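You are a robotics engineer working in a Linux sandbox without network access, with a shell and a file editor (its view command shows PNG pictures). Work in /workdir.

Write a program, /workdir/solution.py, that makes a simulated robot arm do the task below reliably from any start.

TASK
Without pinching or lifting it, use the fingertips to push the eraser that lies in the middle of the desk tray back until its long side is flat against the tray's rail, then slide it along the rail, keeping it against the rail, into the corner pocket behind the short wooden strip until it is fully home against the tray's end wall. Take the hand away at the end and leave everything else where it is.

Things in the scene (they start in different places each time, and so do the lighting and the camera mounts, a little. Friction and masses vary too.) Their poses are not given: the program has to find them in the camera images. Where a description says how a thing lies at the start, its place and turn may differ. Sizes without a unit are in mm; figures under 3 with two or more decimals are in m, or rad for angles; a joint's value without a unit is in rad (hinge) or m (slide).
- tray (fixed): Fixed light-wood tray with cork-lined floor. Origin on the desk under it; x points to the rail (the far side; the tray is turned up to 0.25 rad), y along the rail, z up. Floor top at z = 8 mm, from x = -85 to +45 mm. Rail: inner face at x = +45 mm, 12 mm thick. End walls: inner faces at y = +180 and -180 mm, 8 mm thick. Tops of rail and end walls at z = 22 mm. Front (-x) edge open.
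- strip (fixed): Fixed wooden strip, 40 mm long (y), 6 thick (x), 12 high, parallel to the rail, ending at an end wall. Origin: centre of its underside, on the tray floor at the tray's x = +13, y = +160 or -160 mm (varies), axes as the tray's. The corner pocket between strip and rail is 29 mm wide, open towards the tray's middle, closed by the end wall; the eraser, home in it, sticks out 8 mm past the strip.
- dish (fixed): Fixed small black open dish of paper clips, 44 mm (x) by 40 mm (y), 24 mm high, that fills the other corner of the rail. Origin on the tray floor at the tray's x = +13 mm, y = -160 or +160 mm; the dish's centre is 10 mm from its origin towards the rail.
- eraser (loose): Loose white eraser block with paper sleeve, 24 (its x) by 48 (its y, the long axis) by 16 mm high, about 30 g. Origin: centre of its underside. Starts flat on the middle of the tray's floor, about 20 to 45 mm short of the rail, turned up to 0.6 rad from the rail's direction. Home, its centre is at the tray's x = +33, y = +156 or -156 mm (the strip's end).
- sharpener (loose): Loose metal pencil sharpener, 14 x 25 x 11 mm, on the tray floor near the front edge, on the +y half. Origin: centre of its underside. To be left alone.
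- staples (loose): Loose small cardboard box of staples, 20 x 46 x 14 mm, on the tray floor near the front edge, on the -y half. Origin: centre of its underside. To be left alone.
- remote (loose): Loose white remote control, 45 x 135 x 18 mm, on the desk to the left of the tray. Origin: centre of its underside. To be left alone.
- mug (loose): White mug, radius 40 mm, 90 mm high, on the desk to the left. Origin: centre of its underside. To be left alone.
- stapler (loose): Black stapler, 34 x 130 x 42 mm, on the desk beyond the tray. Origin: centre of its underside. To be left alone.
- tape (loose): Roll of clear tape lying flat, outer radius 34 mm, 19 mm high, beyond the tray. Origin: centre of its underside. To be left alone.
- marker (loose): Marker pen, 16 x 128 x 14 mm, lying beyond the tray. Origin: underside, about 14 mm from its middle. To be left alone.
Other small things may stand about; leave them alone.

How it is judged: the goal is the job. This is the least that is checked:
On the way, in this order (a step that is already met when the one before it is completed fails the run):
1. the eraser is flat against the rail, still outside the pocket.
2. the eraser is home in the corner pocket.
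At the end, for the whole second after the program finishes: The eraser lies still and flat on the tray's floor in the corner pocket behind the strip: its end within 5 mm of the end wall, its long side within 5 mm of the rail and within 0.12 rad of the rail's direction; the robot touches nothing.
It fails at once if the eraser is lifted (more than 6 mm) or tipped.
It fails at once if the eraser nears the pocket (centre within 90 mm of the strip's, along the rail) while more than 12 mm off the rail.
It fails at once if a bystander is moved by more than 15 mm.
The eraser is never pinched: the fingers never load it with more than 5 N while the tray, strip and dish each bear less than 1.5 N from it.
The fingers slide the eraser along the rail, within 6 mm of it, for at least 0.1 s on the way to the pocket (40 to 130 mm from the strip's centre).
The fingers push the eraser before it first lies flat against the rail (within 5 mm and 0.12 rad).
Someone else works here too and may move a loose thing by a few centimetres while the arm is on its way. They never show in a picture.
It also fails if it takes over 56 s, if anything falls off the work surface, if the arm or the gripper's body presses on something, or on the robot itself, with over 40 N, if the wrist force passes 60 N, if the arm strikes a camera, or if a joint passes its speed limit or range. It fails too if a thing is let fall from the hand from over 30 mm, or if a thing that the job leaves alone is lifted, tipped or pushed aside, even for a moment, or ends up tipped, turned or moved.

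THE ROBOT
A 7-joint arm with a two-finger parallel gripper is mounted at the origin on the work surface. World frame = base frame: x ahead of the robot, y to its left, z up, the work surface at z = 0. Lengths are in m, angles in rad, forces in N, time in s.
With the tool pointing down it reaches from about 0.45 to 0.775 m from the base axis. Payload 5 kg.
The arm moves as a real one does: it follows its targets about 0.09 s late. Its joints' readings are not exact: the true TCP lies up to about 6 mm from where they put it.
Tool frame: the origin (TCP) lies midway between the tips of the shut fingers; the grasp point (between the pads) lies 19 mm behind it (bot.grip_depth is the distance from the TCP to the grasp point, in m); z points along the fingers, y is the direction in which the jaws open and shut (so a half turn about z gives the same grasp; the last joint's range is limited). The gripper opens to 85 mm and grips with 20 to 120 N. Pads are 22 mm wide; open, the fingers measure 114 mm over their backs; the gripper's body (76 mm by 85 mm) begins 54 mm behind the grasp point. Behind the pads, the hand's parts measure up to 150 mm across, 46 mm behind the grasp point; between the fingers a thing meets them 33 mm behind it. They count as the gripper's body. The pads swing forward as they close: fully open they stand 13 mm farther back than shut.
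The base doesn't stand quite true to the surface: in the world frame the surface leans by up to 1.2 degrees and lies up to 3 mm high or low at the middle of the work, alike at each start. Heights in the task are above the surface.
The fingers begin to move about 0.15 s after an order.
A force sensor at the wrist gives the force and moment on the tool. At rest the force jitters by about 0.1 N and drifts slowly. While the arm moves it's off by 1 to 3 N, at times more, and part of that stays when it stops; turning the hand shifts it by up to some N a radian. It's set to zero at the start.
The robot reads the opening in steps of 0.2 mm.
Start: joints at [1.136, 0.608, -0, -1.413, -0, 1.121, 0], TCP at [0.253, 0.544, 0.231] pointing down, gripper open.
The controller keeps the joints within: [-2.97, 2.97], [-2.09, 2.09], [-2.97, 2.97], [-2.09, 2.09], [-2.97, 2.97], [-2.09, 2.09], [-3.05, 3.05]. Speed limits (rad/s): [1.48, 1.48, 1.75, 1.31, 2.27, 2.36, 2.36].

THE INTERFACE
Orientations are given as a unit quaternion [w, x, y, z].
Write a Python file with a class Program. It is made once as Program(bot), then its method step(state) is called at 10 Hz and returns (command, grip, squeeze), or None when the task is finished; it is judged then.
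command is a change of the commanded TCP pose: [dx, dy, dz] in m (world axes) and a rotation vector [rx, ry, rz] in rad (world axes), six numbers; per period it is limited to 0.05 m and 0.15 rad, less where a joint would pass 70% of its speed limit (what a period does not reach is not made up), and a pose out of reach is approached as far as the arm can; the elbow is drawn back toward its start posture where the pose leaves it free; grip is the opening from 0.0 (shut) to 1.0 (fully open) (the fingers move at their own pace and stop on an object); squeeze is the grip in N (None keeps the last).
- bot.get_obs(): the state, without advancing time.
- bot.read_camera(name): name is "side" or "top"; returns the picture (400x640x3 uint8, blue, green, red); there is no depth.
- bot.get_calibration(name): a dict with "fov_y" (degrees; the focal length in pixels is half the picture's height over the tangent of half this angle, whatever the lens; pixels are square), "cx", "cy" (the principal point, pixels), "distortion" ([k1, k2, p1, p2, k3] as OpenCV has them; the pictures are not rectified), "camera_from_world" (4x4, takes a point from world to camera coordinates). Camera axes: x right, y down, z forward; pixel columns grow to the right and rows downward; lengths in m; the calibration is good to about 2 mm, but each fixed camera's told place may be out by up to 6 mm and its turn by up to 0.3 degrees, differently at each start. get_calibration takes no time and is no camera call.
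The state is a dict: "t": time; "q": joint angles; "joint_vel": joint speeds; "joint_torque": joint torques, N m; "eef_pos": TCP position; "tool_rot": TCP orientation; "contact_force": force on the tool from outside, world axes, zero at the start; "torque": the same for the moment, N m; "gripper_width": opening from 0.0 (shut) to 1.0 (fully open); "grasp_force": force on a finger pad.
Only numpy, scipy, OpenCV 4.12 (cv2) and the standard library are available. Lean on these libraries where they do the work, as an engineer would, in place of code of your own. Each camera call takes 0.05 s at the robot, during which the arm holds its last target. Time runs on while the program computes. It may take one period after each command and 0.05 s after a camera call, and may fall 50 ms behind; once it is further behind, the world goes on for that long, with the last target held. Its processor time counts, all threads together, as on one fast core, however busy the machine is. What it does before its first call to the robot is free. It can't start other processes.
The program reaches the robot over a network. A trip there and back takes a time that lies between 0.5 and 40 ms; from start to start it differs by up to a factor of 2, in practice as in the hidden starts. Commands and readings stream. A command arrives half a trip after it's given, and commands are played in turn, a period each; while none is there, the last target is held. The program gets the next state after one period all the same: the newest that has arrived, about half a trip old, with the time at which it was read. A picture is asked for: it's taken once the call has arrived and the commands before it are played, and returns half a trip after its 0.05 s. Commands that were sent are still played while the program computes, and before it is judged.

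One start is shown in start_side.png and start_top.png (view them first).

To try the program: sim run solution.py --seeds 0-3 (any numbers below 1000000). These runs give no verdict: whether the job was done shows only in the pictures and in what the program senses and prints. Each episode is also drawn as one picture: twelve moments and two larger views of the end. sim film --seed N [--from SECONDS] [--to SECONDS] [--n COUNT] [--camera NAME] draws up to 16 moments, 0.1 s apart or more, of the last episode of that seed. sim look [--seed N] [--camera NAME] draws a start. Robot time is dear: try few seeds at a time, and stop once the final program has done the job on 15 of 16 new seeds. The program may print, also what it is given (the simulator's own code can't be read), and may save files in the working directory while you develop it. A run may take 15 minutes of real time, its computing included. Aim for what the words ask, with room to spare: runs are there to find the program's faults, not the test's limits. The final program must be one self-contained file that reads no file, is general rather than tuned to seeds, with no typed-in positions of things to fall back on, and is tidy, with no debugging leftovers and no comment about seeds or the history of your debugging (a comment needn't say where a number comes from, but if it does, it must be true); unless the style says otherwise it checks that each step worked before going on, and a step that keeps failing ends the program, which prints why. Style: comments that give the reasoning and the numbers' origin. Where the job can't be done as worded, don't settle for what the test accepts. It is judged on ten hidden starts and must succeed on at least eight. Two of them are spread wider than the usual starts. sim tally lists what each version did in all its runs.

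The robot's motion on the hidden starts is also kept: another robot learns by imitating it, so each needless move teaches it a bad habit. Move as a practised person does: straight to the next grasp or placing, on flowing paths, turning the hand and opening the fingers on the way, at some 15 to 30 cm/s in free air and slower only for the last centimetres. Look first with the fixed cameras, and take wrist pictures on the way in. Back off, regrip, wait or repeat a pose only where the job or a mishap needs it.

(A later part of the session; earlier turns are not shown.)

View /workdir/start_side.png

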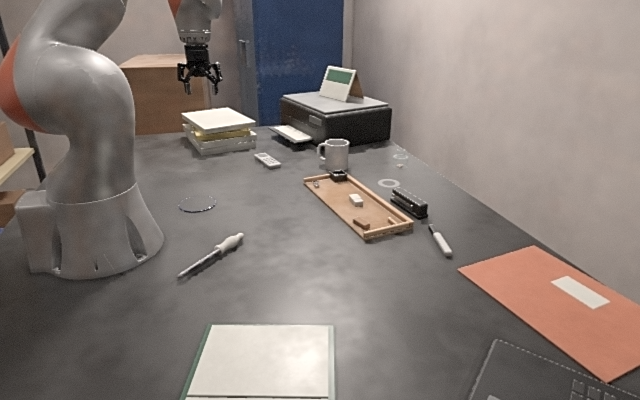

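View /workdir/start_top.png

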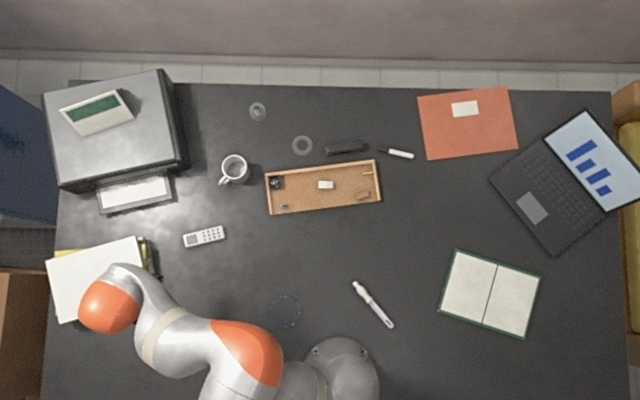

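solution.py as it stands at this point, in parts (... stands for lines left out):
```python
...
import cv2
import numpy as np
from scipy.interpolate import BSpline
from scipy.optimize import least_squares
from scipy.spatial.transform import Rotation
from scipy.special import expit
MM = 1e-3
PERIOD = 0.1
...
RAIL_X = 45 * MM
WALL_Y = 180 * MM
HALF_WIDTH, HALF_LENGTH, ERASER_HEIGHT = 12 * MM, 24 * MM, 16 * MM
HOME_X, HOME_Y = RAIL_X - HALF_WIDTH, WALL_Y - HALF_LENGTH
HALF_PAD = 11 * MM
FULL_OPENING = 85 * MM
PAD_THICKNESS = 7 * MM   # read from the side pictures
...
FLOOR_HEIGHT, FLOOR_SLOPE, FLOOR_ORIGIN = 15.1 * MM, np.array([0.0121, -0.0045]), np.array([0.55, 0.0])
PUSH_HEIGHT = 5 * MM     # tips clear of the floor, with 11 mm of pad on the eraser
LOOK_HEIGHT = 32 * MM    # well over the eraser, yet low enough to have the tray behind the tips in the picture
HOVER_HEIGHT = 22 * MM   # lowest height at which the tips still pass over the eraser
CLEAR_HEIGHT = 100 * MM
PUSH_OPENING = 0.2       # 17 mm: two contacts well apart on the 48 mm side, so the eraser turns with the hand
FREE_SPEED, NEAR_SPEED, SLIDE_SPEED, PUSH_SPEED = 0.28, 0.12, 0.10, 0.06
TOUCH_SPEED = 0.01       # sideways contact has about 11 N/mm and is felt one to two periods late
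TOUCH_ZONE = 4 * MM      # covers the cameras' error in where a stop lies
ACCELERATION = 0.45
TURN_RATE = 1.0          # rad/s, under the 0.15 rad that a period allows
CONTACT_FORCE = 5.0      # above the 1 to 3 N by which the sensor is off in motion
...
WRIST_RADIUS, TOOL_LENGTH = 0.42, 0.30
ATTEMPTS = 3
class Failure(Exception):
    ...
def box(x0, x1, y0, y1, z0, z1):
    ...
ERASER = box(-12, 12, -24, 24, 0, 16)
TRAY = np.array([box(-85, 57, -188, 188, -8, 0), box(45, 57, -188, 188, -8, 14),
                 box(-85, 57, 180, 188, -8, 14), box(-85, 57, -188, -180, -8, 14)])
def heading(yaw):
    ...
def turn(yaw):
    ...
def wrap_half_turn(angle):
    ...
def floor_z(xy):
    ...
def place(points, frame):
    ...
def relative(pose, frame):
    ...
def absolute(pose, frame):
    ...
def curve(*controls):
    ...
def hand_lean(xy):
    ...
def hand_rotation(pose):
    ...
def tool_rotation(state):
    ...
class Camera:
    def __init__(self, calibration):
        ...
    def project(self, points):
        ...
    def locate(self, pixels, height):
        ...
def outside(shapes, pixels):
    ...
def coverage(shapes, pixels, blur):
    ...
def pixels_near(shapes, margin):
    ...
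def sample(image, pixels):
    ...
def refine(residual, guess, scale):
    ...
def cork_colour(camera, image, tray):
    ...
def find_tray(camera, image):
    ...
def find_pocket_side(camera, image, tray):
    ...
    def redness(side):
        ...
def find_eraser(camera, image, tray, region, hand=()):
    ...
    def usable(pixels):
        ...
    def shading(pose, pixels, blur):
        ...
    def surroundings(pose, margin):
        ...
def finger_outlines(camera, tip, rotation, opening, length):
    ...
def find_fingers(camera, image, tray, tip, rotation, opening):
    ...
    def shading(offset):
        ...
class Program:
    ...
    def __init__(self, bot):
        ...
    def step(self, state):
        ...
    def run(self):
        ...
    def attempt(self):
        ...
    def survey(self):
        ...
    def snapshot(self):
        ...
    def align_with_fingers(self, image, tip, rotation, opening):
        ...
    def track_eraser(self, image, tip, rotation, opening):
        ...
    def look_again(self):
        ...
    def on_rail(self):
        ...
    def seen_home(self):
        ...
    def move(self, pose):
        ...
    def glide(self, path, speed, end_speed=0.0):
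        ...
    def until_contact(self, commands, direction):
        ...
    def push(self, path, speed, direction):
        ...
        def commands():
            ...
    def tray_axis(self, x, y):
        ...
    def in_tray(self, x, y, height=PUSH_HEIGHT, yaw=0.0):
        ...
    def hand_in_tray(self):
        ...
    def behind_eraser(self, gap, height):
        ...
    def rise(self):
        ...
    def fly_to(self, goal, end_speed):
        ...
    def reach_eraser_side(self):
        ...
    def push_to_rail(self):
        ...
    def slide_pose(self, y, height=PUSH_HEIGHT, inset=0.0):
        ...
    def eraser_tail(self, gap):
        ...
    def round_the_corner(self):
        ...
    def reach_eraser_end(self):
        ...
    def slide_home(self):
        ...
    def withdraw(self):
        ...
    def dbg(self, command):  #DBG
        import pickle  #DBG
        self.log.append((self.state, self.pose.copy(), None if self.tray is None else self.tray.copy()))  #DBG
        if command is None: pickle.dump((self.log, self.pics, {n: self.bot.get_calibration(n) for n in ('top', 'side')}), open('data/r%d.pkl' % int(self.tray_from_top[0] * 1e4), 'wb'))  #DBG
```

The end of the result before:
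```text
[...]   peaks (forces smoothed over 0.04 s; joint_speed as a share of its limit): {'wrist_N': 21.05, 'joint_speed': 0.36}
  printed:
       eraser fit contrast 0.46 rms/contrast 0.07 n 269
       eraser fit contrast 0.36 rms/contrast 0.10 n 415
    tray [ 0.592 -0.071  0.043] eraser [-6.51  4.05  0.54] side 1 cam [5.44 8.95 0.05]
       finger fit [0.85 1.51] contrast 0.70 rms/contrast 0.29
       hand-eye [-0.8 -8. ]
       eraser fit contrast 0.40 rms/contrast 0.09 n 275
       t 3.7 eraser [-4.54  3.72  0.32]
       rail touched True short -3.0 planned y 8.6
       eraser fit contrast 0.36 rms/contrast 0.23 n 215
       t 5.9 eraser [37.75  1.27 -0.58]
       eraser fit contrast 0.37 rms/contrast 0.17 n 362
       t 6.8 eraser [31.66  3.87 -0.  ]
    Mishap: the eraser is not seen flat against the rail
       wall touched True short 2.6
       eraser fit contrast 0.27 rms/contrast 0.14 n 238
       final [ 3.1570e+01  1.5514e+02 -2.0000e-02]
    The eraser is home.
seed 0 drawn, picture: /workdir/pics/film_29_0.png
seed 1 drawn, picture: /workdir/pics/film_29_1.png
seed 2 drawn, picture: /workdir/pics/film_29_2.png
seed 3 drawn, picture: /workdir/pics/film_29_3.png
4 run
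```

```bash
cd /workdir; ls data/r*; cat > lg.py <<'E'
from solution import *
import pickle,sys
np.set_printoptions(precision=1,suppress=True,linewidth=200)
log,pics,cal=pickle.load(open(sys.argv[1],'rb'));a,b=map(float,sys.argv[2:4]);last=None
for st,p,tr in log:
    if a<=st['t']<=b:
        e=st['eef_pos'];F=st['contact_force']
        print('%.2f'%st['t'],'cmd',np.r_[relative(p,tr)[:2],p[2]-floor_z(p[:2])]*1e3,'%.2f'%(p[3]-tr[2]),'at',np.r_[relative(e,tr)[:2],e[2]-floor_z(e[:2])]*1e3,'F',np.r_[F[:2]@turn(tr[2]),F[2]],'g %.2f'%st['gripper_width'],'v %.0f'%(0 if last is None else np.linalg.norm(e-last[0])*1e3/max(1e-3,st['t']-last[1])),'q4 %.2f'%st['q'][3])
    last=st['eef_pos'],st['t']
E
python3 lg.py data/r449*.pkl 0 12;  sim film --seed 2 --from 4.9 --to 6.0 --n 12 --camera side; cat > pv.py <<'E'
from solution import *
import pickle,sys
L=[]
for f in sys.argv[1:]:
    log,pics,cal=pickle.load(open(f,'rb'))
    for p in pics:
        if len(p)==2:
            cam=Camera(cal['top']);tr=p[1];e=find_eraser(cam,p[0],tr,box(-70,36,-165,165,16,16));u,v=cam.project(place([0,0,0],tr)).astype(int);c=p[0][v-50:v+50,u-75:u+75];k=3;o=[u-75,v-50];F=[]
        else:
            cam=Camera(cal['side']);cam.centre=p[3];tr=p[4];F=finger_outlines(cam,p[2]['eef_pos'],tool_rotation(p[2]),p[2]['gripper_width'],80)
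            e=find_eraser(cam,p[0],tr,box(-70,36,-165,165,16,16),F);u,v=cam.project(place([.01,0,.01],tr)).astype(int);c=p[0][v-25:v+25,u-37:u+38];k=6;o=[u-37,v-25]
        c=cv2.resize(c,None,fx=k,fy=k,interpolation=cv2.INTER_CUBIC)
        for q in list(F)+([] if e is None else [cam.project(place(ERASER,e))]):cv2.polylines(c,[cv2.convexHull(((q-o+.5)*k).astype(np.int32))],True,(0,255,0))
        L.append(c)
while len(L)%4:L.append(L[0]*0)
cv2.imwrite('pics/t.png',np.vstack([np.hstack(L[i:i+4]) for i in range(0,len(L),4)]))
E
python3 pv.py data/r*.pkl >/dev/null
```

View /workdir/pics/t.png

```text
data/r4493.pkl
data/r5915.pkl
0.00 cmd [-306.8  444.7  221.7] 1.37 at [-309.8  447.8  222.3] F [0. 0. 0.] g 1.00 v 0 q4 -1.41
0.23 cmd [-301.1  438.6  220.7] 1.34 at [-309.3  447.2  222.2] F [-1.1  0.3 -0.4] g 1.00 v 4 q4 -1.42
0.33 cmd [-292.5  429.3  219.2] 1.30 at [-306.1  443.9  221.6] F [-1.2  0.7  0. ] g 0.96 v 46 q4 -1.43
0.43 cmd [-281.1  416.6  217.1] 1.24 at [-300.2  437.6  220.5] F [-0.9  0.4  0.3] g 0.80 v 87 q4 -1.44
0.53 cmd [-267.2  400.3  214.5] 1.16 at [-291.4  428.1  218.9] F [-1.   1.5 -1.1] g 0.63 v 130 q4 -1.47
0.63 cmd [-250.9  380.3  211.3] 1.07 at [-279.8  415.2  216.8] F [-1.2  1.5 -0.5] g 0.45 v 175 q4 -1.51
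0.73 cmd [-234.2  358.5  207.8] 0.98 at [-265.7  398.7  214.2] F [-1.1  0.3 -0.2] g 0.27 v 219 q4 -1.55
0.83 cmd [-218.   336.3  204.1] 0.88 at [-249.6  378.8  211. ] F [-1.1 -0.3  0.4] g 0.20 v 258 q4 -1.60
0.93 cmd [-202.3  313.7  200.3] 0.79 at [-232.9  357.1  207.5] F [ 0.1 -0.2 -1.3] g 0.20 v 275 q4 -1.65
1.03 cmd [-187.2  290.8  196.3] 0.70 at [-216.7  334.9  203.9] F [0.4 0.9 0.8] g 0.20 v 277 q4 -1.70
1.13 cmd [-172.5  267.6  192. ] 0.61 at [-201.1  312.3  200.1] F [ 0.8  0.9 -0.4] g 0.20 v 277 q4 -1.75
1.23 cmd [-158.4  244.2  187.4] 0.52 at [-186.   289.4  196. ] F [ 0.4  0.3 -0.4] g 0.20 v 277 q4 -1.79
1.33 cmd [-144.6  220.6  182.5] 0.43 at [-171.3  266.2  191.7] F [-0.6  0.  -0.4] g 0.20 v 277 q4 -1.83
1.43 cmd [-131.4  196.9  177. ] 0.34 at [-157.2  242.8  187.1] F [ 1.1 -0.9 -0.2] g 0.20 v 277 q4 -1.87
1.53 cmd [-118.6  173.   171. ] 0.25 at [-143.5  219.2  182. ] F [-0.3  0.3 -0.5] g 0.20 v 277 q4 -1.91
1.63 cmd [-106.2  149.   164.3] 0.17 at [-130.3  195.4  176.5] F [ 0.9 -0.3  1.1] g 0.20 v 277 q4 -1.94
1.73 cmd [-94.3 125.1 156.8] 0.08 at [-117.5  171.6  170.4] F [ 1.4  0.6 -0.1] g 0.20 v 277 q4 -1.97
1.83 cmd [-82.9 101.3 148.2] 0.00 at [-105.2  147.7  163.7] F [ 0.6 -0.1 -0.1] g 0.20 v 277 q4 -2.00
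1.93 cmd [-72.   77.8 138.3] -0.08 at [-93.4 123.7 156. ] F [ 1.4 -0.3  0.7] g 0.20 v 277 q4 -2.02
2.03 cmd [-61.8  54.8 126.5] -0.16 at [-82.  100.  147.3] F [1.6 0.1 0.5] g 0.20 v 277 q4 -2.03
2.13 cmd [-52.4  32.8 112.4] -0.23 at [-71.1  76.6 137.2] F [ 0.7 -0.4  0.8] g 0.20 v 277 q4 -2.04
2.23 cmd [-44.3  13.1  95.5] -0.29 at [-61.   53.7 125.3] F [ 0.7 -0.2  0.7] g 0.20 v 276 q4 -2.05
2.33 cmd [-38.8  -1.   77.9] -0.34 at [-51.7  32.1 110.9] F [1.3 0.3 0.4] g 0.20 v 275 q4 -2.05
2.43 cmd [-35.6  -9.3  61.3] -0.37 at [-44.1  13.3  94.3] F [ 1.5 -1.5 -0.6] g 0.20 v 262 q4 -2.06
2.53 cmd [-34.2 -13.1  47.5] -0.38 at [-38.7  -0.5  77. ] F [-0.4 -2.6  0.2] g 0.20 v 227 q4 -2.06
2.63 cmd [-33.7 -14.3  37.6] -0.38 at [-35.7  -8.8  60.8] F [ 1.1 -1.9 -0.5] g 0.20 v 184 q4 -2.07
2.73 cmd [-33.7 -14.5  32. ] -0.38 at [-34.3 -12.8  47.5] F [ 1.2 -1.1 -1.7] g 0.20 v 140 q4 -2.07
2.83 cmd [-33.7 -14.5  28.7] -0.38 at [-33.9 -14.2  37.9] F [ 0.9 -0.8 -0.7] g 0.20 v 97 q4 -2.07
2.93 cmd [-33.7 -14.5  25.3] -0.38 at [-33.7 -14.5  32.1] F [ 1.1 -0.6 -0.6] g 0.20 v 57 q4 -2.07
3.10 cmd [-32.6 -18.6  22. ] -0.38 at [-32.6 -18.7  28. ] F [ 1.2 -0.4  0.4] g 0.20 v 25 q4 -2.07
3.20 cmd [-31.9 -17.4  16.3] -0.36 at [-32.6 -18.6  25.1] F [ 0.6 -1.3 -0. ] g 0.20 v 30 q4 -2.07
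3.30 cmd [-30.1 -16.5  10. ] -0.33 at [-32.4 -18.4  21.3] F [ 0.8 -1.2  0. ] g 0.20 v 38 q4 -2.06
3.40 cmd [-25.9 -17.1   5. ] -0.32 at [-31.5 -17.4  15.8] F [ 0.2 -1.1  0.5] g 0.20 v 56 q4 -2.06
3.50 cmd [-20.1 -19.3   5. ] -0.32 at [-29.5 -16.8   9.8] F [ 0.6 -0.  -0.7] g 0.20 v 63 q4 -2.06
3.60 cmd [-14.8 -22.7   5. ] -0.24 at [-25.4 -17.5   5.7] F [ 0.  -0.6 -1.6] g 0.20 v 58 q4 -2.06
3.70 cmd [ -9.3 -25.7   5. ] -0.16 at [-20.  -19.7   5. ] F [ 0.3 -0.9  0.2] g 0.20 v 59 q4 -2.06
3.80 cmd [ -3.5 -28.2   5. ] -0.08 at [-14.5 -22.8   5. ] F [ 0.8 -1.1  0.2] g 0.20 v 62 q4 -2.05
3.90 cmd [  2.4 -30.3   5. ] -0.00 at [ -8.9 -25.7   5. ] F [ 0.8 -1.1 -0.8] g 0.20 v 63 q4 -2.04
4.00 cmd [  6.  -30.3   5. ] 0.00 at [ -3.2 -28.3   5. ] F [-0.3 -0.2 -0.4] g 0.20 v 63 q4 -2.02
4.10 cmd [  7.8 -30.3   5. ] 0.00 at [  2.3 -30.    5. ] F [ 1.2 -1.4 -0.2] g 0.20 v 58 q4 -2.01
4.20 cmd [  8.8 -30.3   5. ] 0.00 at [  5.9 -30.3   5. ] F [ 1.1 -0.6  0.1] g 0.20 v 36 q4 -2.00
4.30 cmd [  9.8 -30.3   5. ] 0.00 at [  7.8 -30.4   5. ] F [ 1.  -0.5 -0.1] g 0.20 v 19 q4 -1.99
4.40 cmd [ 10.9 -30.3   5. ] -0.00 at [  8.8 -30.3   5. ] F [ 0.1 -0.7 -0.2] g 0.20 v 11 q4 -1.99
4.50 cmd [ 11.9 -30.3   5. ] 0.00 at [  9.9 -30.3   5. ] F [ 0.8 -0.6 -0. ] g 0.20 v 10 q4 -1.99
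4.60 cmd [  7.9 -30.3   5. ] 0.00 at [ 10.3 -30.3   4.9] F [-8.6  0.2  7.1] g 0.20 v 5 q4 -1.99
4.70 cmd [  4.9 -30.3   5. ] 0.00 at [ 10.1 -30.3   4.9] F [-1.9 -0.9  3.1] g 0.20 v 2 q4 -1.99
4.88 cmd [  4.5 -30.3  10.7] 0.00 at [  7.  -30.3   5. ] F [ 1.2 -0.9 -0.4] g 0.20 v 16 q4 -2.00
4.97 cmd [  4.5 -30.3  21.3] 0.00 at [  4.8 -30.3   6.1] F [ 0.2 -0.9 -1.7] g 0.20 v 25 q4 -2.00
5.08 cmd [  4.5 -30.3  37. ] 0.00 at [  4.4 -30.3  12.1] F [ 0.8 -1.1 -1.7] g 0.20 v 59 q4 -2.00
5.17 cmd [  4.5 -30.3  57.3] 0.00 at [  4.5 -30.3  23.1] F [ 0.5 -1.8 -1.5] g 0.20 v 110 q4 -2.01
5.28 cmd [  4.5 -30.3  75.5] 0.00 at [  4.5 -30.3  39. ] F [ 0.8 -1.2 -1.4] g 0.20 v 159 q4 -2.01
5.38 cmd [  4.5 -30.3  88.6] 0.00 at [  4.7 -30.3  58.2] F [ 0.6 -0.2  0.2] g 0.20 v 193 q4 -2.01
5.47 cmd [  4.5 -30.3  96.8] 0.00 at [  4.7 -30.2  75.6] F [ 0.7 -0.6  0.8] g 0.20 v 174 q4 -2.01
5.58 cmd [  4.5 -30.3 100. ] 0.00 at [  4.7 -30.2  88.5] F [ 0.6 -0.5  0.9] g 0.20 v 128 q4 -2.00
5.67 cmd [  4.5 -30.3 100. ] 0.00 at [  4.7 -30.3  96.3] F [ 1.4 -0.6  1.2] g 0.20 v 78 q4 -2.00
5.78 cmd [  5.8 -32.9 100. ] -0.00 at [  4.7 -30.3  99.5] F [ 0.8 -0.6  0.8] g 0.20 v 32 q4 -2.00
5.94 cmd [  9.1 -39.5  99.7] -0.02 at [  4.8 -30.8 100. ] F [ 0.8  0.1 -0.4] g 0.20 v 4 q4 -2.00
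6.04 cmd [ 14.4 -50.   97.7] -0.04 at [  6.3 -33.8  99.9] F [0.6 0.2 0.1] g 0.16 v 34 q4 -2.00
6.14 cmd [ 20.5 -62.2  88.8] -0.06 at [  9.8 -40.6  99.4] F [0.1 0.4 0.6] g 0.00 v 77 q4 -1.99
6.24 cmd [ 24.7 -70.6  70.3] -0.07 at [ 15.1 -50.9  96.2] F [-0.2 -0.2  1.2] g 0.00 v 120 q4 -1.99
6.34 cmd [ 26.3 -73.8  51.6] -0.08 at [ 20.9 -62.1  86.3] F [ 1.  -1.6  2. ] g 0.00 v 160 q4 -1.98
6.44 cmd [ 26.8 -74.9  37.2] -0.08 at [ 24.7 -70.   69. ] F [ 0.8 -1.6 -0.5] g 0.00 v 193 q4 -1.97
6.54 cmd [ 27.  -75.2  27.4] -0.08 at [ 26.2 -73.6  51.3] F [ 0.4 -1.8 -0.6] g 0.00 v 181 q4 -1.97
6.64 cmd [ 27.  -75.2  22. ] -0.08 at [ 26.7 -74.8  37.2] F [ 1.1 -1.  -0.7] g 0.00 v 141 q4 -1.97
6.74 cmd [ 27.  -75.2  18.5] -0.08 at [ 26.8 -75.2  27.6] F [ 0.4 -0.8 -0.7] g 0.00 v 96 q4 -1.97
6.84 cmd [ 27.  -75.2  15.6] -0.08 at [ 26.9 -75.3  22.1] F [ 0.8 -0.7 -0.5] g 0.00 v 56 q4 -1.97
6.94 cmd [ 27.  -75.2  12.8] -0.08 at [ 27.  -75.2  18.4] F [ 0.7 -0.6  0. ] g 0.00 v 36 q4 -1.97
7.04 cmd [ 27.  -75.2   9.9] -0.08 at [ 27.  -75.2  15.5] F [ 0.7 -0.8  0.1] g 0.00 v 30 q4 -1.97
7.14 cmd [ 27.  -75.2   7. ] -0.08 at [ 27.  -75.2  12.6] F [ 0.6 -0.4  0.6] g 0.00 v 29 q4 -1.97
7.24 cmd [ 27.  -75.2   5. ] -0.08 at [ 27.  -75.2   9.7] F [ 1.2 -0.2 -0.6] g 0.00 v 29 q4 -1.97
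7.34 cmd [ 27.  -70.8   5. ] -0.08 at [ 27.  -75.2   7. ] F [ 1.2 -1.  -0.2] g 0.00 v 27 q4 -1.97
7.44 cmd [ 27.1 -62.    5. ] -0.08 at [ 27.  -74.3   5.3] F [ 0.6 -1.5 -0.7] g 0.00 v 20 q4 -1.97
7.54 cmd [ 27.2 -51.9   5. ] -0.08 at [ 27.1 -69.7   5. ] F [ 0.8 -0.8 -0.3] g 0.00 v 47 q4 -1.96
7.64 cmd [ 27.3 -41.8   5. ] -0.08 at [ 27.2 -61.2   5. ] F [ 0.8 -1.2 -0.3] g 0.00 v 85 q4 -1.96
7.74 cmd [ 27.4 -31.7   5. ] -0.08 at [ 27.3 -51.3   5. ] F [ 0.4 -0.4  0.1] g 0.00 v 99 q4 -1.95
7.84 cmd [ 27.5 -21.7   5. ] -0.08 at [ 27.4 -41.2   5. ] F [ 0.9 -0.7  0.2] g 0.00 v 101 q4 -1.95
7.94 cmd [ 27.6 -11.6   5. ] -0.08 at [ 27.5 -31.1   5. ] F [ 0.1 -0.8  0.4] g 0.00 v 101 q4 -1.94
8.04 cmd [27.8 -1.5  5. ] -0.08 at [ 27.6 -21.    5. ] F [ 0.4 -0.5 -0.3] g 0.00 v 101 q4 -1.93
8.14 cmd [27.9  8.6  5. ] -0.08 at [ 27.7 -11.    5. ] F [ 0.1 -1.2  0.2] g 0.00 v 101 q4 -1.92
8.24 cmd [28.  18.6  5. ] -0.08 at [27.8 -0.9  5. ] F [ 0.5 -1.   0.4] g 0.00 v 101 q4 -1.91
8.34 cmd [28.1 28.7  5. ] -0.08 at [27.9  9.2  5. ] F [ 0.3 -1.4  0.8] g 0.00 v 101 q4 -1.90
8.44 cmd [28.2 38.8  5. ] -0.08 at [28.  19.2  5. ] F [ 0.1 -1.4 -0. ] g 0.00 v 100 q4 -1.89
8.54 cmd [28.3 48.8  5. ] -0.08 at [28.1 29.3  5. ] F [ 0.6 -0.6 -0.1] g 0.00 v 101 q4 -1.88
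8.64 cmd [28.4 58.9  5. ] -0.08 at [28.2 39.4  5. ] F [ 0.5 -1.7 -0.1] g 0.00 v 101 q4 -1.87
8.74 cmd [28.5 69.   5. ] -0.08 at [28.3 49.5  5. ] F [ 1.  -0.8  0.1] g 0.00 v 101 q4 -1.86
8.84 cmd [28.6 79.1  5. ] -0.08 at [28.4 59.5  5. ] F [ 0.2 -0.9 -0.2] g -0.00 v 101 q4 -1.84
8.94 cmd [28.7 89.1  5. ] -0.08 at [28.5 69.6  5. ] F [-0.1 -1.6 -0.2] g -0.00 v 101 q4 -1.83
9.04 cmd [28.8 99.2  5. ] -0.08 at [28.6 79.7  5. ] F [ 0.3 -1.2  0.4] g -0.00 v 101 q4 -1.82
9.14 cmd [ 28.9 109.3   5. ] -0.08 at [28.7 89.7  5. ] F [ 0.9 -0.7  0.5] g -0.00 v 101 q4 -1.80
9.24 cmd [ 29.  117.4   5. ] -0.08 at [28.8 99.8  5. ] F [ 0.4 -0.8 -0.2] g -0.00 v 101 q4 -1.79
9.34 cmd [ 29. 121.   5.] -0.08 at [ 28.9 109.5   5. ] F [ 1.1 -0.1 -0.1] g -0.00 v 97 q4 -1.77
9.44 cmd [ 29.  122.8   5. ] -0.08 at [ 28.9 117.    5. ] F [0.  0.1 0.7] g -0.00 v 75 q4 -1.76
9.54 cmd [ 29.  123.8   5. ] -0.08 at [ 28.9 120.9   5. ] F [ 0.7 -0.6 -0.4] g -0.00 v 38 q4 -1.75
9.64 cmd [ 29.  124.8   5. ] -0.08 at [ 28.9 122.7   5. ] F [ 0.8 -1.8  0.3] g -0.00 v 19 q4 -1.75
9.74 cmd [ 29.  120.8   5. ] -0.08 at [ 28.9 123.4   4.9] F [ -0.2 -10.    1.2] g -0.00 v 6 q4 -1.75
9.84 cmd [ 28.9 115.3   8.2] -0.08 at [ 28.9 123.1   4.9] F [ 0.7 -6.   1.6] g -0.00 v 2 q4 -1.75
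9.94 cmd [ 28.4 107.8  16.8] -0.08 at [ 28.9 120.2   5.6] F [ 0.7  0.1 -0.9] g -0.00 v 31 q4 -1.76
10.04 cmd [27.  97.3 29.1] -0.07 at [ 28.7 114.5   9.5] F [ 0.5  0.4 -1.3] g 0.00 v 69 q4 -1.77
10.14 cmd [24.5 82.6 44. ] -0.07 at [ 28.1 106.7  18.1] F [ 0.8  0.6 -1.6] g 0.00 v 116 q4 -1.78
10.24 cmd [20.3 62.8 60. ] -0.06 at [26.7 95.8 30.5] F [-0.3  1.  -0. ] g 0.00 v 165 q4 -1.80
10.34 cmd [15.1 39.9 74.6] -0.04 at [24.1 80.7 45.3] F [ 0.9 -0.1 -1. ] g 0.00 v 213 q4 -1.83
10.44 cmd [10.2 19.8 84.8] -0.03 at [20.1 60.9 60.9] F [0.2 1.3 0.5] g 0.00 v 255 q4 -1.87
10.54 cmd [ 6.1  3.5 91.7] -0.02 at [15.1 38.9 74.8] F [ 1.9 -1.2  1.2] g 0.00 v 264 q4 -1.91
10.64 cmd [ 3.  -8.6 96.2] -0.01 at [10.3 19.2 84.8] F [ 1.5 -2.6  0.5] g 0.00 v 226 q4 -1.94
10.74 cmd [  0.9 -16.4  98.9] -0.00 at [ 6.2  3.3 91.7] F [ 1.1 -1.8  0.6] g 0.00 v 178 q4 -1.97
10.84 cmd [ -0. -20. 100.] 0.00 at [ 3.1 -8.6 96.1] F [ 0.5 -1.7 -0.2] g 0.00 v 130 q4 -1.99
10.94 cmd [  2.6 -25.3  99.9] -0.01 at [  1.1 -16.1  98.7] F [ 0.9 -1.6 -0.2] g 0.00 v 82 q4 -2.00
11.12 cmd [  7.1 -34.4  99.5] -0.02 at [  0.6 -21.  100. ] F [-0.2 -0.3 -0.4] g 0.00 v 29 q4 -2.00
11.22 cmd [ 13.3 -47.2  96.7] -0.04 at [  3.2 -26.4  99.9] F [-0.6  0.6 -1.2] g 0.00 v 60 q4 -2.00
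11.32 cmd [ 20.1 -61.2  86.5] -0.06 at [  7.8 -35.7  99. ] F [ 0.2 -0.5  0.2] g 0.00 v 104 q4 -1.99
11.42 cmd [ 24.6 -70.3  67.7] -0.07 at [ 14.1 -48.1  95. ] F [ 1.  -1.4  0.4] g 0.00 v 145 q4 -1.99
11.52 cmd [ 26.3 -73.7  50.1] -0.08 at [ 20.5 -61.   84.1] F [ 1.3 -1.8  1.1] g 0.00 v 180 q4 -1.98
11.62 cmd [ 26.8 -74.9  36.5] -0.08 at [ 24.5 -69.6  66.7] F [ 0.9 -2.5  0. ] g 0.00 v 198 q4 -1.98
11.72 cmd [ 27.  -75.2  27.1] -0.08 at [ 26.2 -73.5  49.8] F [ 1.1 -1.8 -0.4] g 0.00 v 174 q4 -1.97
11.82 cmd [ 27.  -75.2  22. ] -0.08 at [ 26.7 -74.8  36.5] F [ 0.6 -1.4 -0.9] g 0.00 v 134 q4 -1.97
11.92 cmd [ 27.  -75.2  18.6] -0.08 at [ 26.8 -75.2  27.4] F [ 1.5 -0.6 -0.5] g 0.00 v 91 q4 -1.97
picture: /workdir/pics/part_0_2.png
```

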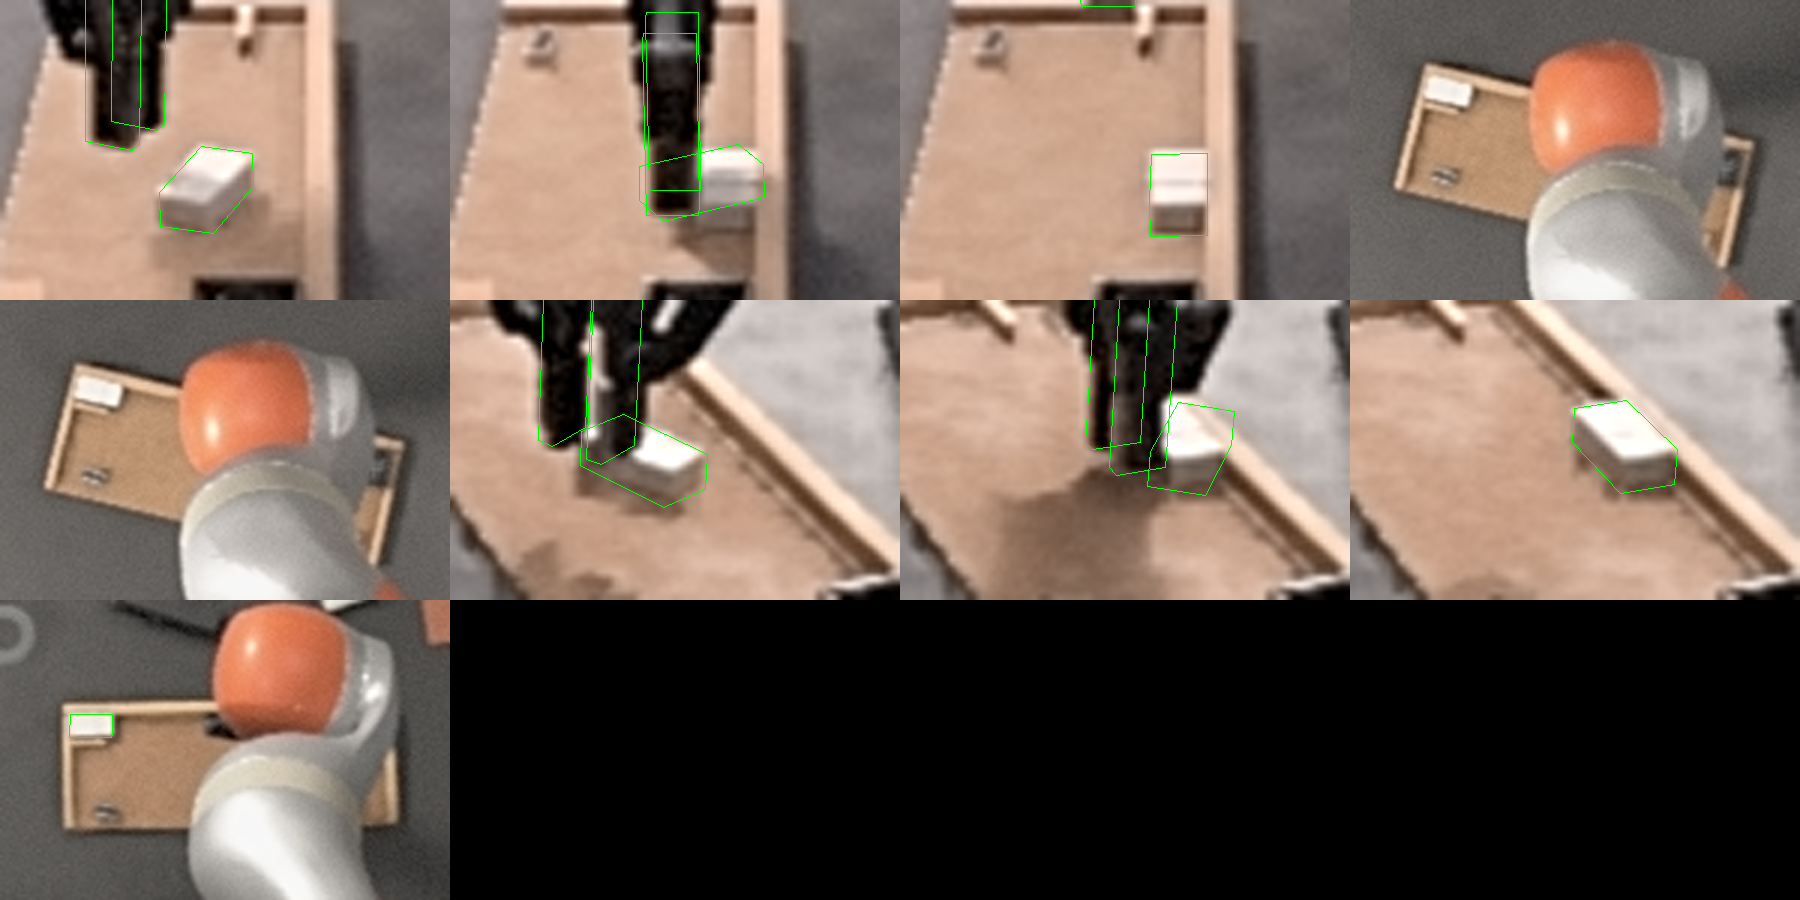

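View /workdir/pics/part_0_2.png

```bash
cd /workdir; python3 - <<'E'
s=open('solution.py').read()
s=s.replace("        if command is None: pickle","        if command is None or np.linalg.norm(self.state['contact_force']) > 8 or len(self.log) % 5 == 0: pickle")
open('solution.py','w').write(s)
E
sim run solution.py --seeds 1-2 | grep seed; python3 lg.py data/r622*.pkl 3 12;python3 lg.py data/r445*.pkl 2.5 12
```

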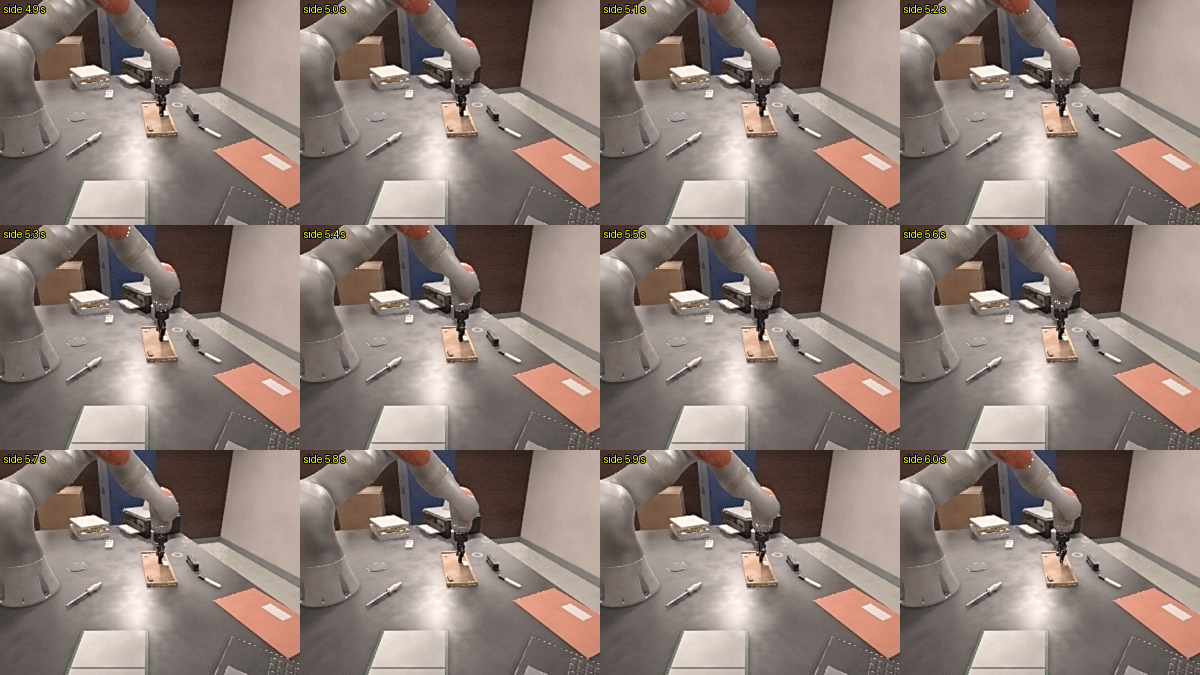

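```text
seed 1: stopped at 9.82 s: the force at the wrist passed 60 N (9.82 s)
seed 2: stopped at 6.02 s: the force at the wrist passed 60 N (6.02 s)
seed 1 drawn, picture: /workdir/pics/film_31_1.png
seed 2 drawn, picture: /workdir/pics/film_31_2.png
3.04 cmd [-42.2   5.4  25.3] 0.15 at [-42.3   5.4  32.5] F [ 0.1 -0.6 -0.2] g 0.20 v 61 q4 -1.58
3.23 cmd [-39.5  14.3  22. ] 0.15 at [-39.5  14.3  28.2] F [ 0.1 -0.6  0.7] g 0.20 v 23 q4 -1.58
3.33 cmd [-38.9  11.3  16.7] 0.15 at [-39.5  14.3  25.4] F [ 0.2 -0.6  0.7] g 0.20 v 28 q4 -1.58
3.42 cmd [-37.6   8.2  10.6] 0.14 at [-39.4  13.9  21.8] F [-0.1  0.1  0.6] g 0.20 v 36 q4 -1.58
3.52 cmd [-34.2   6.6   5. ] 0.13 at [-38.8  11.3  16.7] F [ 0.1 -0.2  0.5] g 0.20 v 57 q4 -1.58
3.62 cmd [-28.1   7.5   5. ] 0.13 at [-37.3   8.5  10.8] F [-0.5 -1.3 -0. ] g 0.20 v 67 q4 -1.58
3.73 cmd [-22.    8.8   5. ] 0.11 at [-34.    6.9   5.9] F [-1.3 -1.2 -0.8] g 0.20 v 61 q4 -1.56
3.83 cmd [-16.  10.   5.] 0.08 at [-28.2   7.5   5. ] F [-0.4 -0.2  0.1] g 0.20 v 59 q4 -1.54
3.92 cmd [-9.9 11.   5. ] 0.05 at [-22.1   8.8   5. ] F [-0.3  0.1  0.6] g 0.20 v 62 q4 -1.52
4.03 cmd [-3.7 11.9  5. ] 0.02 at [-16.1  10.    5. ] F [ 0.1 -0.6 -0.6] g 0.20 v 62 q4 -1.50
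4.12 cmd [ 2.4 12.5  5. ] 0.00 at [-10.  11.   5.] F [-0.9 -0.8  0.3] g 0.20 v 62 q4 -1.48
4.22 cmd [ 6.  12.5  5. ] 0.00 at [-3.8 11.8  5. ] F [-0.2  0.1  0.1] g 0.20 v 62 q4 -1.46
4.33 cmd [ 7.8 12.5  5. ] 0.00 at [ 1.9 12.5  5. ] F [ 0.8 -0.1 -0.3] g 0.20 v 58 q4 -1.44
4.42 cmd [ 8.8 12.5  5. ] -0.00 at [ 5.6 12.5  5. ] F [-0.2 -0.3  0.4] g 0.20 v 37 q4 -1.42
4.53 cmd [ 9.8 12.5  5. ] 0.00 at [ 7.6 12.5  5. ] F [-0.3 -0.1  0.4] g 0.20 v 20 q4 -1.42
4.62 cmd [10.8 12.5  5. ] -0.00 at [ 8.8 12.5  5. ] F [-0.2 -0.2  0.2] g 0.20 v 12 q4 -1.41
4.72 cmd [11.9 12.5  5. ] 0.00 at [ 9.8 12.5  5. ] F [ 0.1 -0.3  0.3] g 0.20 v 10 q4 -1.41
4.83 cmd [12.9 12.5  5. ] 0.00 at [10.8 12.5  5. ] F [-0.1  0.1 -0.2] g 0.20 v 10 q4 -1.40
4.92 cmd [13.9 12.5  5. ] -0.00 at [11.8 12.5  5. ] F [-4.4  0.3  1.9] g 0.20 v 10 q4 -1.40
5.03 cmd [ 9.9 12.5  5. ] -0.00 at [12.  12.5  4.9] F [-13.6   0.1   8.9] g 0.20 v 3 q4 -1.40
5.12 cmd [ 6.9 12.5  5. ] -0.00 at [11.9 12.6  4.9] F [-9.   0.   7.2] g 0.20 v 1 q4 -1.40
5.31 cmd [ 4.9 18.2  5. ] 0.00 at [ 7.4 12.4  5. ] F [-0.  -0.  -0.3] g 0.20 v 13 q4 -1.41
5.41 cmd [ 5.  28.4  5. ] 0.00 at [ 5.4 13.3  5. ] F [-1.1 -1.2  0.3] g 0.20 v 22 q4 -1.42
5.51 cmd [ 5.5 39.   5. ] 0.00 at [ 5.  18.7  5. ] F [-1.1 -1.7 -0.1] g 0.17 v 54 q4 -1.41
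5.61 cmd [ 7.5 49.4  5. ] 0.01 at [ 5.1 28.2  5. ] F [-0.4 -0.3  0.1] g 0.01 v 95 q4 -1.40
5.71 cmd [14.1 57.4  5. ] 0.03 at [ 5.7 38.8  5. ] F [ 0.4 -0.6  0.3] g 0.00 v 106 q4 -1.39
5.81 cmd [24.1 56.9  5. ] 0.07 at [ 8.1 49.   5. ] F [-1.1  0.3 -0.6] g 0.00 v 105 q4 -1.36
5.91 cmd [27.  48.8  5. ] 0.08 at [14.4 56.2  5. ] F [-9.3  1.7  3.4] g -0.00 v 96 q4 -1.33
2.53 cmd [-43.5  20.4  25.3] -0.06 at [-43.5  20.4  32.5] F [-0.6  0.7 -0.5] g 0.20 v 61 q4 -2.05
2.72 cmd [-43.6   9.9  22. ] -0.06 at [-43.6   9.9  28.2] F [-0.3  0.3  0.7] g 0.20 v 24 q4 -2.05
2.82 cmd [-42.7  14.   18.2] -0.08 at [-43.6   9.9  25.4] F [-0.7  0.2  0.4] g 0.20 v 28 q4 -2.05
2.92 cmd [-41.2  18.5  13.7] -0.10 at [-43.5  10.5  22. ] F [-0.9 -0.7 -0. ] g 0.20 v 34 q4 -2.05
3.02 cmd [-38.9  22.5   9.2] -0.12 at [-42.6  14.   18.2] F [-0.3  0.   0.2] g 0.20 v 53 q4 -2.05
3.12 cmd [-34.6  24.5   5. ] -0.13 at [-41.1  18.3  13.8] F [-0.1  0.   0.1] g 0.20 v 63 q4 -2.04
3.22 cmd [-28.4  23.6   5. ] -0.13 at [-38.6  22.1   9.3] F [-0.5  0.8 -0.1] g 0.20 v 63 q4 -2.03
3.32 cmd [-22.3  22.2   5. ] -0.10 at [-34.4  24.    5.7] F [-1.3  1.1 -0.9] g 0.20 v 58 q4 -2.02
3.42 cmd [-16.2  21.1   5. ] -0.08 at [-28.6  23.5   5. ] F [0.2 0.7 0.3] g 0.20 v 59 q4 -2.00
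3.52 cmd [-10.   20.1   5. ] -0.05 at [-22.4  22.3   5. ] F [-1.3  0.7 -0.1] g 0.20 v 62 q4 -1.98
3.62 cmd [-3.8 19.3  5. ] -0.02 at [-16.3  21.2   5. ] F [-0.3 -0.  -0.8] g 0.20 v 62 q4 -1.96
3.72 cmd [ 2.4 18.7  5. ] 0.00 at [-10.1  20.2   5. ] F [-0.6  0.2 -0.1] g 0.20 v 62 q4 -1.95
3.82 cmd [ 6.  18.7  5. ] 0.00 at [-4.  19.3  5. ] F [ 0.1  0.1 -0.5] g 0.20 v 62 q4 -1.93
3.92 cmd [ 7.8 18.7  5. ] 0.00 at [ 1.9 18.8  5. ] F [-0.3  0.5 -0.3] g 0.20 v 59 q4 -1.91
4.02 cmd [ 8.8 18.7  5. ] 0.00 at [ 5.6 18.7  5. ] F [-0.4  0.4 -0.2] g 0.20 v 38 q4 -1.90
4.12 cmd [ 9.8 18.7  5. ] 0.00 at [ 7.6 18.7  5. ] F [-0.2  0.3  0. ] g 0.20 v 20 q4 -1.90
4.22 cmd [10.9 18.7  5. ] 0.00 at [ 8.8 18.7  5. ] F [-0.8 -0.1 -0. ] g 0.20 v 12 q4 -1.89
4.32 cmd [11.9 18.7  5. ] 0.00 at [ 9.8 18.7  5. ] F [-0.5  0.2 -0. ] g 0.20 v 10 q4 -1.89
4.42 cmd [12.9 18.7  5. ] 0.00 at [10.8 18.7  5. ] F [-0.7  0.1  0.1] g 0.20 v 10 q4 -1.89
4.52 cmd [13.9 18.7  5. ] 0.00 at [11.8 18.7  5. ] F [-0.5  0.  -0.1] g 0.20 v 10 q4 -1.88
4.62 cmd [14.9 18.7  5. ] 0.00 at [12.9 18.7  5. ] F [-0.7  0.1  0.1] g 0.20 v 10 q4 -1.88
4.72 cmd [16.  18.7  5. ] 0.00 at [13.9 18.7  5. ] F [-0.7  0.3  0. ] g 0.20 v 10 q4 -1.88
4.82 cmd [17.  18.7  5. ] 0.00 at [14.9 18.7  5. ] F [-0.4  0.5  0.1] g 0.20 v 10 q4 -1.87
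4.92 cmd [18.  18.7  5. ] 0.00 at [15.9 18.7  5. ] F [-0.5  0.1  0. ] g 0.20 v 10 q4 -1.87
5.02 cmd [14.  18.7  5. ] 0.00 at [16.6 18.7  5. ] F [-6.5  0.8  3.4] g 0.20 v 7 q4 -1.87
5.12 cmd [11.  18.7  5. ] 0.00 at [16.5 18.7  4.9] F [-3.1  0.9  3.4] g 0.20 v 2 q4 -1.87
5.29 cmd [11.  18.7 10.7] 0.00 at [13.6 18.7  5. ] F [-0.1  0.2  0.1] g 0.20 v 16 q4 -1.88
5.39 cmd [11.  18.7 21.3] 0.00 at [11.3 18.7  5.8] F [-1.2  0.2 -1.5] g 0.20 v 24 q4 -1.88
5.49 cmd [11.  18.7 37. ] -0.00 at [10.9 18.6 11.4] F [-0.2  0.1 -1.5] g 0.20 v 55 q4 -1.89
5.59 cmd [11.  18.7 57.3] 0.00 at [10.9 18.7 21.9] F [-0.3  0.7 -1.4] g 0.20 v 106 q4 -1.89
5.69 cmd [11.  18.7 75.5] 0.00 at [11.  18.7 37.4] F [-0.7 -0.1 -1.6] g 0.20 v 155 q4 -1.89
5.79 cmd [11.  18.7 88.6] 0.00 at [11.1 18.7 56.7] F [-0.4  0.5 -0.1] g 0.20 v 192 q4 -1.89
5.89 cmd [11.  18.7 96.8] 0.00 at [11.2 18.7 74.4] F [-0.6  0.5  0.4] g 0.20 v 177 q4 -1.89
5.99 cmd [ 11.   18.7 100. ] 0.00 at [11.2 18.7 87.6] F [-1.4 -0.1  1.2] g 0.20 v 132 q4 -1.89
6.09 cmd [ 11.   18.7 100. ] 0.00 at [11.2 18.7 95.9] F [-0.1  0.5  0.9] g 0.20 v 83 q4 -1.88
6.19 cmd [ 12.   21.2 100. ] 0.00 at [11.1 18.7 99.4] F [-0.4  0.4  0.3] g 0.20 v 36 q4 -1.88
6.37 cmd [14.6 27.8 99.8] 0.02 at [ 11.2  19.1 100. ] F [-1.1 -0.4 -0.5] g 0.20 v 4 q4 -1.88
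6.47 cmd [18.6 38.1 97.3] 0.04 at [ 12.2  21.8 100. ] F [-0.6 -0.8 -0.4] g 0.17 v 29 q4 -1.88
6.57 cmd [22.9 49.1 87.1] 0.06 at [14.8 28.2 99.4] F [-0.7 -0.3  0.4] g 0.01 v 70 q4 -1.87
6.67 cmd [25.5 55.9 68.7] 0.07 at [18.8 38.  96.2] F [-0.9 -0.4  2.4] g 0.00 v 111 q4 -1.85
6.77 cmd [26.5 58.6 50.6] 0.08 at [22.9 48.3 86.1] F [-0.   0.8  2.4] g 0.00 v 150 q4 -1.84
6.87 cmd [26.9 59.5 36.7] 0.08 at [25.4 55.2 69.1] F [0.7 1.5 0.1] g 0.00 v 186 q4 -1.83
6.97 cmd [27.  59.7 27.2] 0.08 at [26.4 58.2 51.6] F [-0.7  1.1 -0.3] g 0.00 v 178 q4 -1.83
7.07 cmd [27.  59.7 22. ] 0.08 at [26.8 59.3 37.7] F [-0.3 -0.2 -0.8] g 0.00 v 140 q4 -1.82
7.17 cmd [27.  59.7 18.6] 0.08 at [26.9 59.6 28.1] F [-0.5  0.8 -1.2] g 0.00 v 96 q4 -1.82
7.27 cmd [27.  59.7 15.7] 0.08 at [26.9 59.7 22.4] F [-0.4 -0.3 -0.5] g 0.00 v 57 q4 -1.82
7.37 cmd [27.  59.7 12.8] 0.08 at [27.  59.7 18.7] F [-0.7 -0.   0.5] g 0.00 v 37 q4 -1.82
7.47 cmd [27.  59.7  9.9] 0.08 at [27.  59.7 15.8] F [-0.4 -0.1  0.5] g 0.00 v 30 q4 -1.82
7.57 cmd [27.  59.7  7.1] 0.08 at [27.  59.7 12.9] F [-0.8  0.2  0. ] g 0.00 v 29 q4 -1.82
7.67 cmd [27.  59.7  5. ] 0.08 at [27.  59.7 10. ] F [-0.3 -0.5 -0. ] g 0.00 v 29 q4 -1.82
7.77 cmd [27.  55.5  5. ] 0.08 at [27.  59.7  7.2] F [-0.2 -0.1  0.5] g 0.00 v 28 q4 -1.82
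7.87 cmd [27.1 47.   5. ] 0.08 at [27.  59.1  5.4] F [-0.5  1.6  0.6] g -0.00 v 20 q4 -1.82
7.97 cmd [27.2 37.2  5. ] 0.08 at [27. 55.  5.] F [0.3 1.4 0.9] g -0.00 v 42 q4 -1.82
8.07 cmd [27.4 27.4  5. ] 0.08 at [27.1 47.   5. ] F [-1.1  2.2  0.8] g -0.00 v 80 q4 -1.82
8.17 cmd [27.5 17.6  5. ] 0.08 at [27.2 37.4  5. ] F [-0.5  0.3  0.2] g -0.00 v 96 q4 -1.83
8.27 cmd [27.6  7.8  5. ] 0.08 at [27.4 27.6  5. ] F [-1.4  0.6  0.1] g -0.00 v 98 q4 -1.83
8.37 cmd [27.7 -2.   5. ] 0.08 at [27.5 17.8  5. ] F [-1.3  0.7  0.8] g -0.00 v 98 q4 -1.84
8.47 cmd [ 27.8 -11.8   5. ] 0.08 at [27.6  8.   5. ] F [-0.6  0.4  0. ] g -0.00 v 98 q4 -1.84
8.57 cmd [ 27.9 -21.6   5. ] 0.08 at [27.7 -1.8  5. ] F [-0.7  0.5 -0.2] g -0.00 v 98 q4 -1.84
8.67 cmd [ 28.  -31.4   5. ] 0.08 at [ 27.8 -11.6   5. ] F [-1.   0.8 -0.2] g -0.00 v 98 q4 -1.84
8.77 cmd [ 28.1 -41.2   5. ] 0.08 at [ 27.9 -21.4   5. ] F [-0.   0.4  0.1] g -0.00 v 98 q4 -1.84
8.87 cmd [ 28.2 -51.    5. ] 0.08 at [ 28.  -31.2   5. ] F [-1.2  0.3  0.2] g -0.00 v 98 q4 -1.84
8.97 cmd [ 28.3 -60.8   5. ] 0.08 at [ 28.1 -41.    5. ] F [-0.8  0.2 -0.1] g -0.00 v 98 q4 -1.84
9.07 cmd [ 28.4 -70.6   5. ] 0.08 at [ 28.2 -50.8   5. ] F [-0.5  0.4  0. ] g -0.00 v 98 q4 -1.84
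9.17 cmd [ 28.6 -80.5   5. ] 0.08 at [ 28.3 -60.6   5. ] F [-0.8  0.4 -0.1] g -0.00 v 98 q4 -1.84
9.27 cmd [ 28.7 -90.3   5. ] 0.08 at [ 28.5 -70.4   5. ] F [-0.5  0.9 -0.3] g -0.00 v 98 q4 -1.84
9.37 cmd [  28.8 -100.1    5. ] 0.08 at [ 28.6 -80.2   5. ] F [-0.7 -0.2  0.2] g -0.00 v 98 q4 -1.84
9.47 cmd [  28.9 -109.9    5. ] 0.08 at [ 28.7 -90.1   5. ] F [-0.5  0.7 -0.1] g -0.00 v 98 q4 -1.83
9.57 cmd [  29.  -117.6    5. ] 0.08 at [ 28.8 -99.9   5. ] F [-0.4  0.5  0.5] g -0.00 v 98 q4 -1.83
9.67 cmd [  29. -121.    5.] 0.08 at [  28.9 -109.4    5. ] F [-0.2 -0.3 -0.1] g -0.00 v 95 q4 -1.82
9.77 cmd [  29. -117.    5.] 0.08 at [  28.5 -114.6    4.9] F [-4.  53.4  7.8] g -0.00 v 52 q4 -1.82
```

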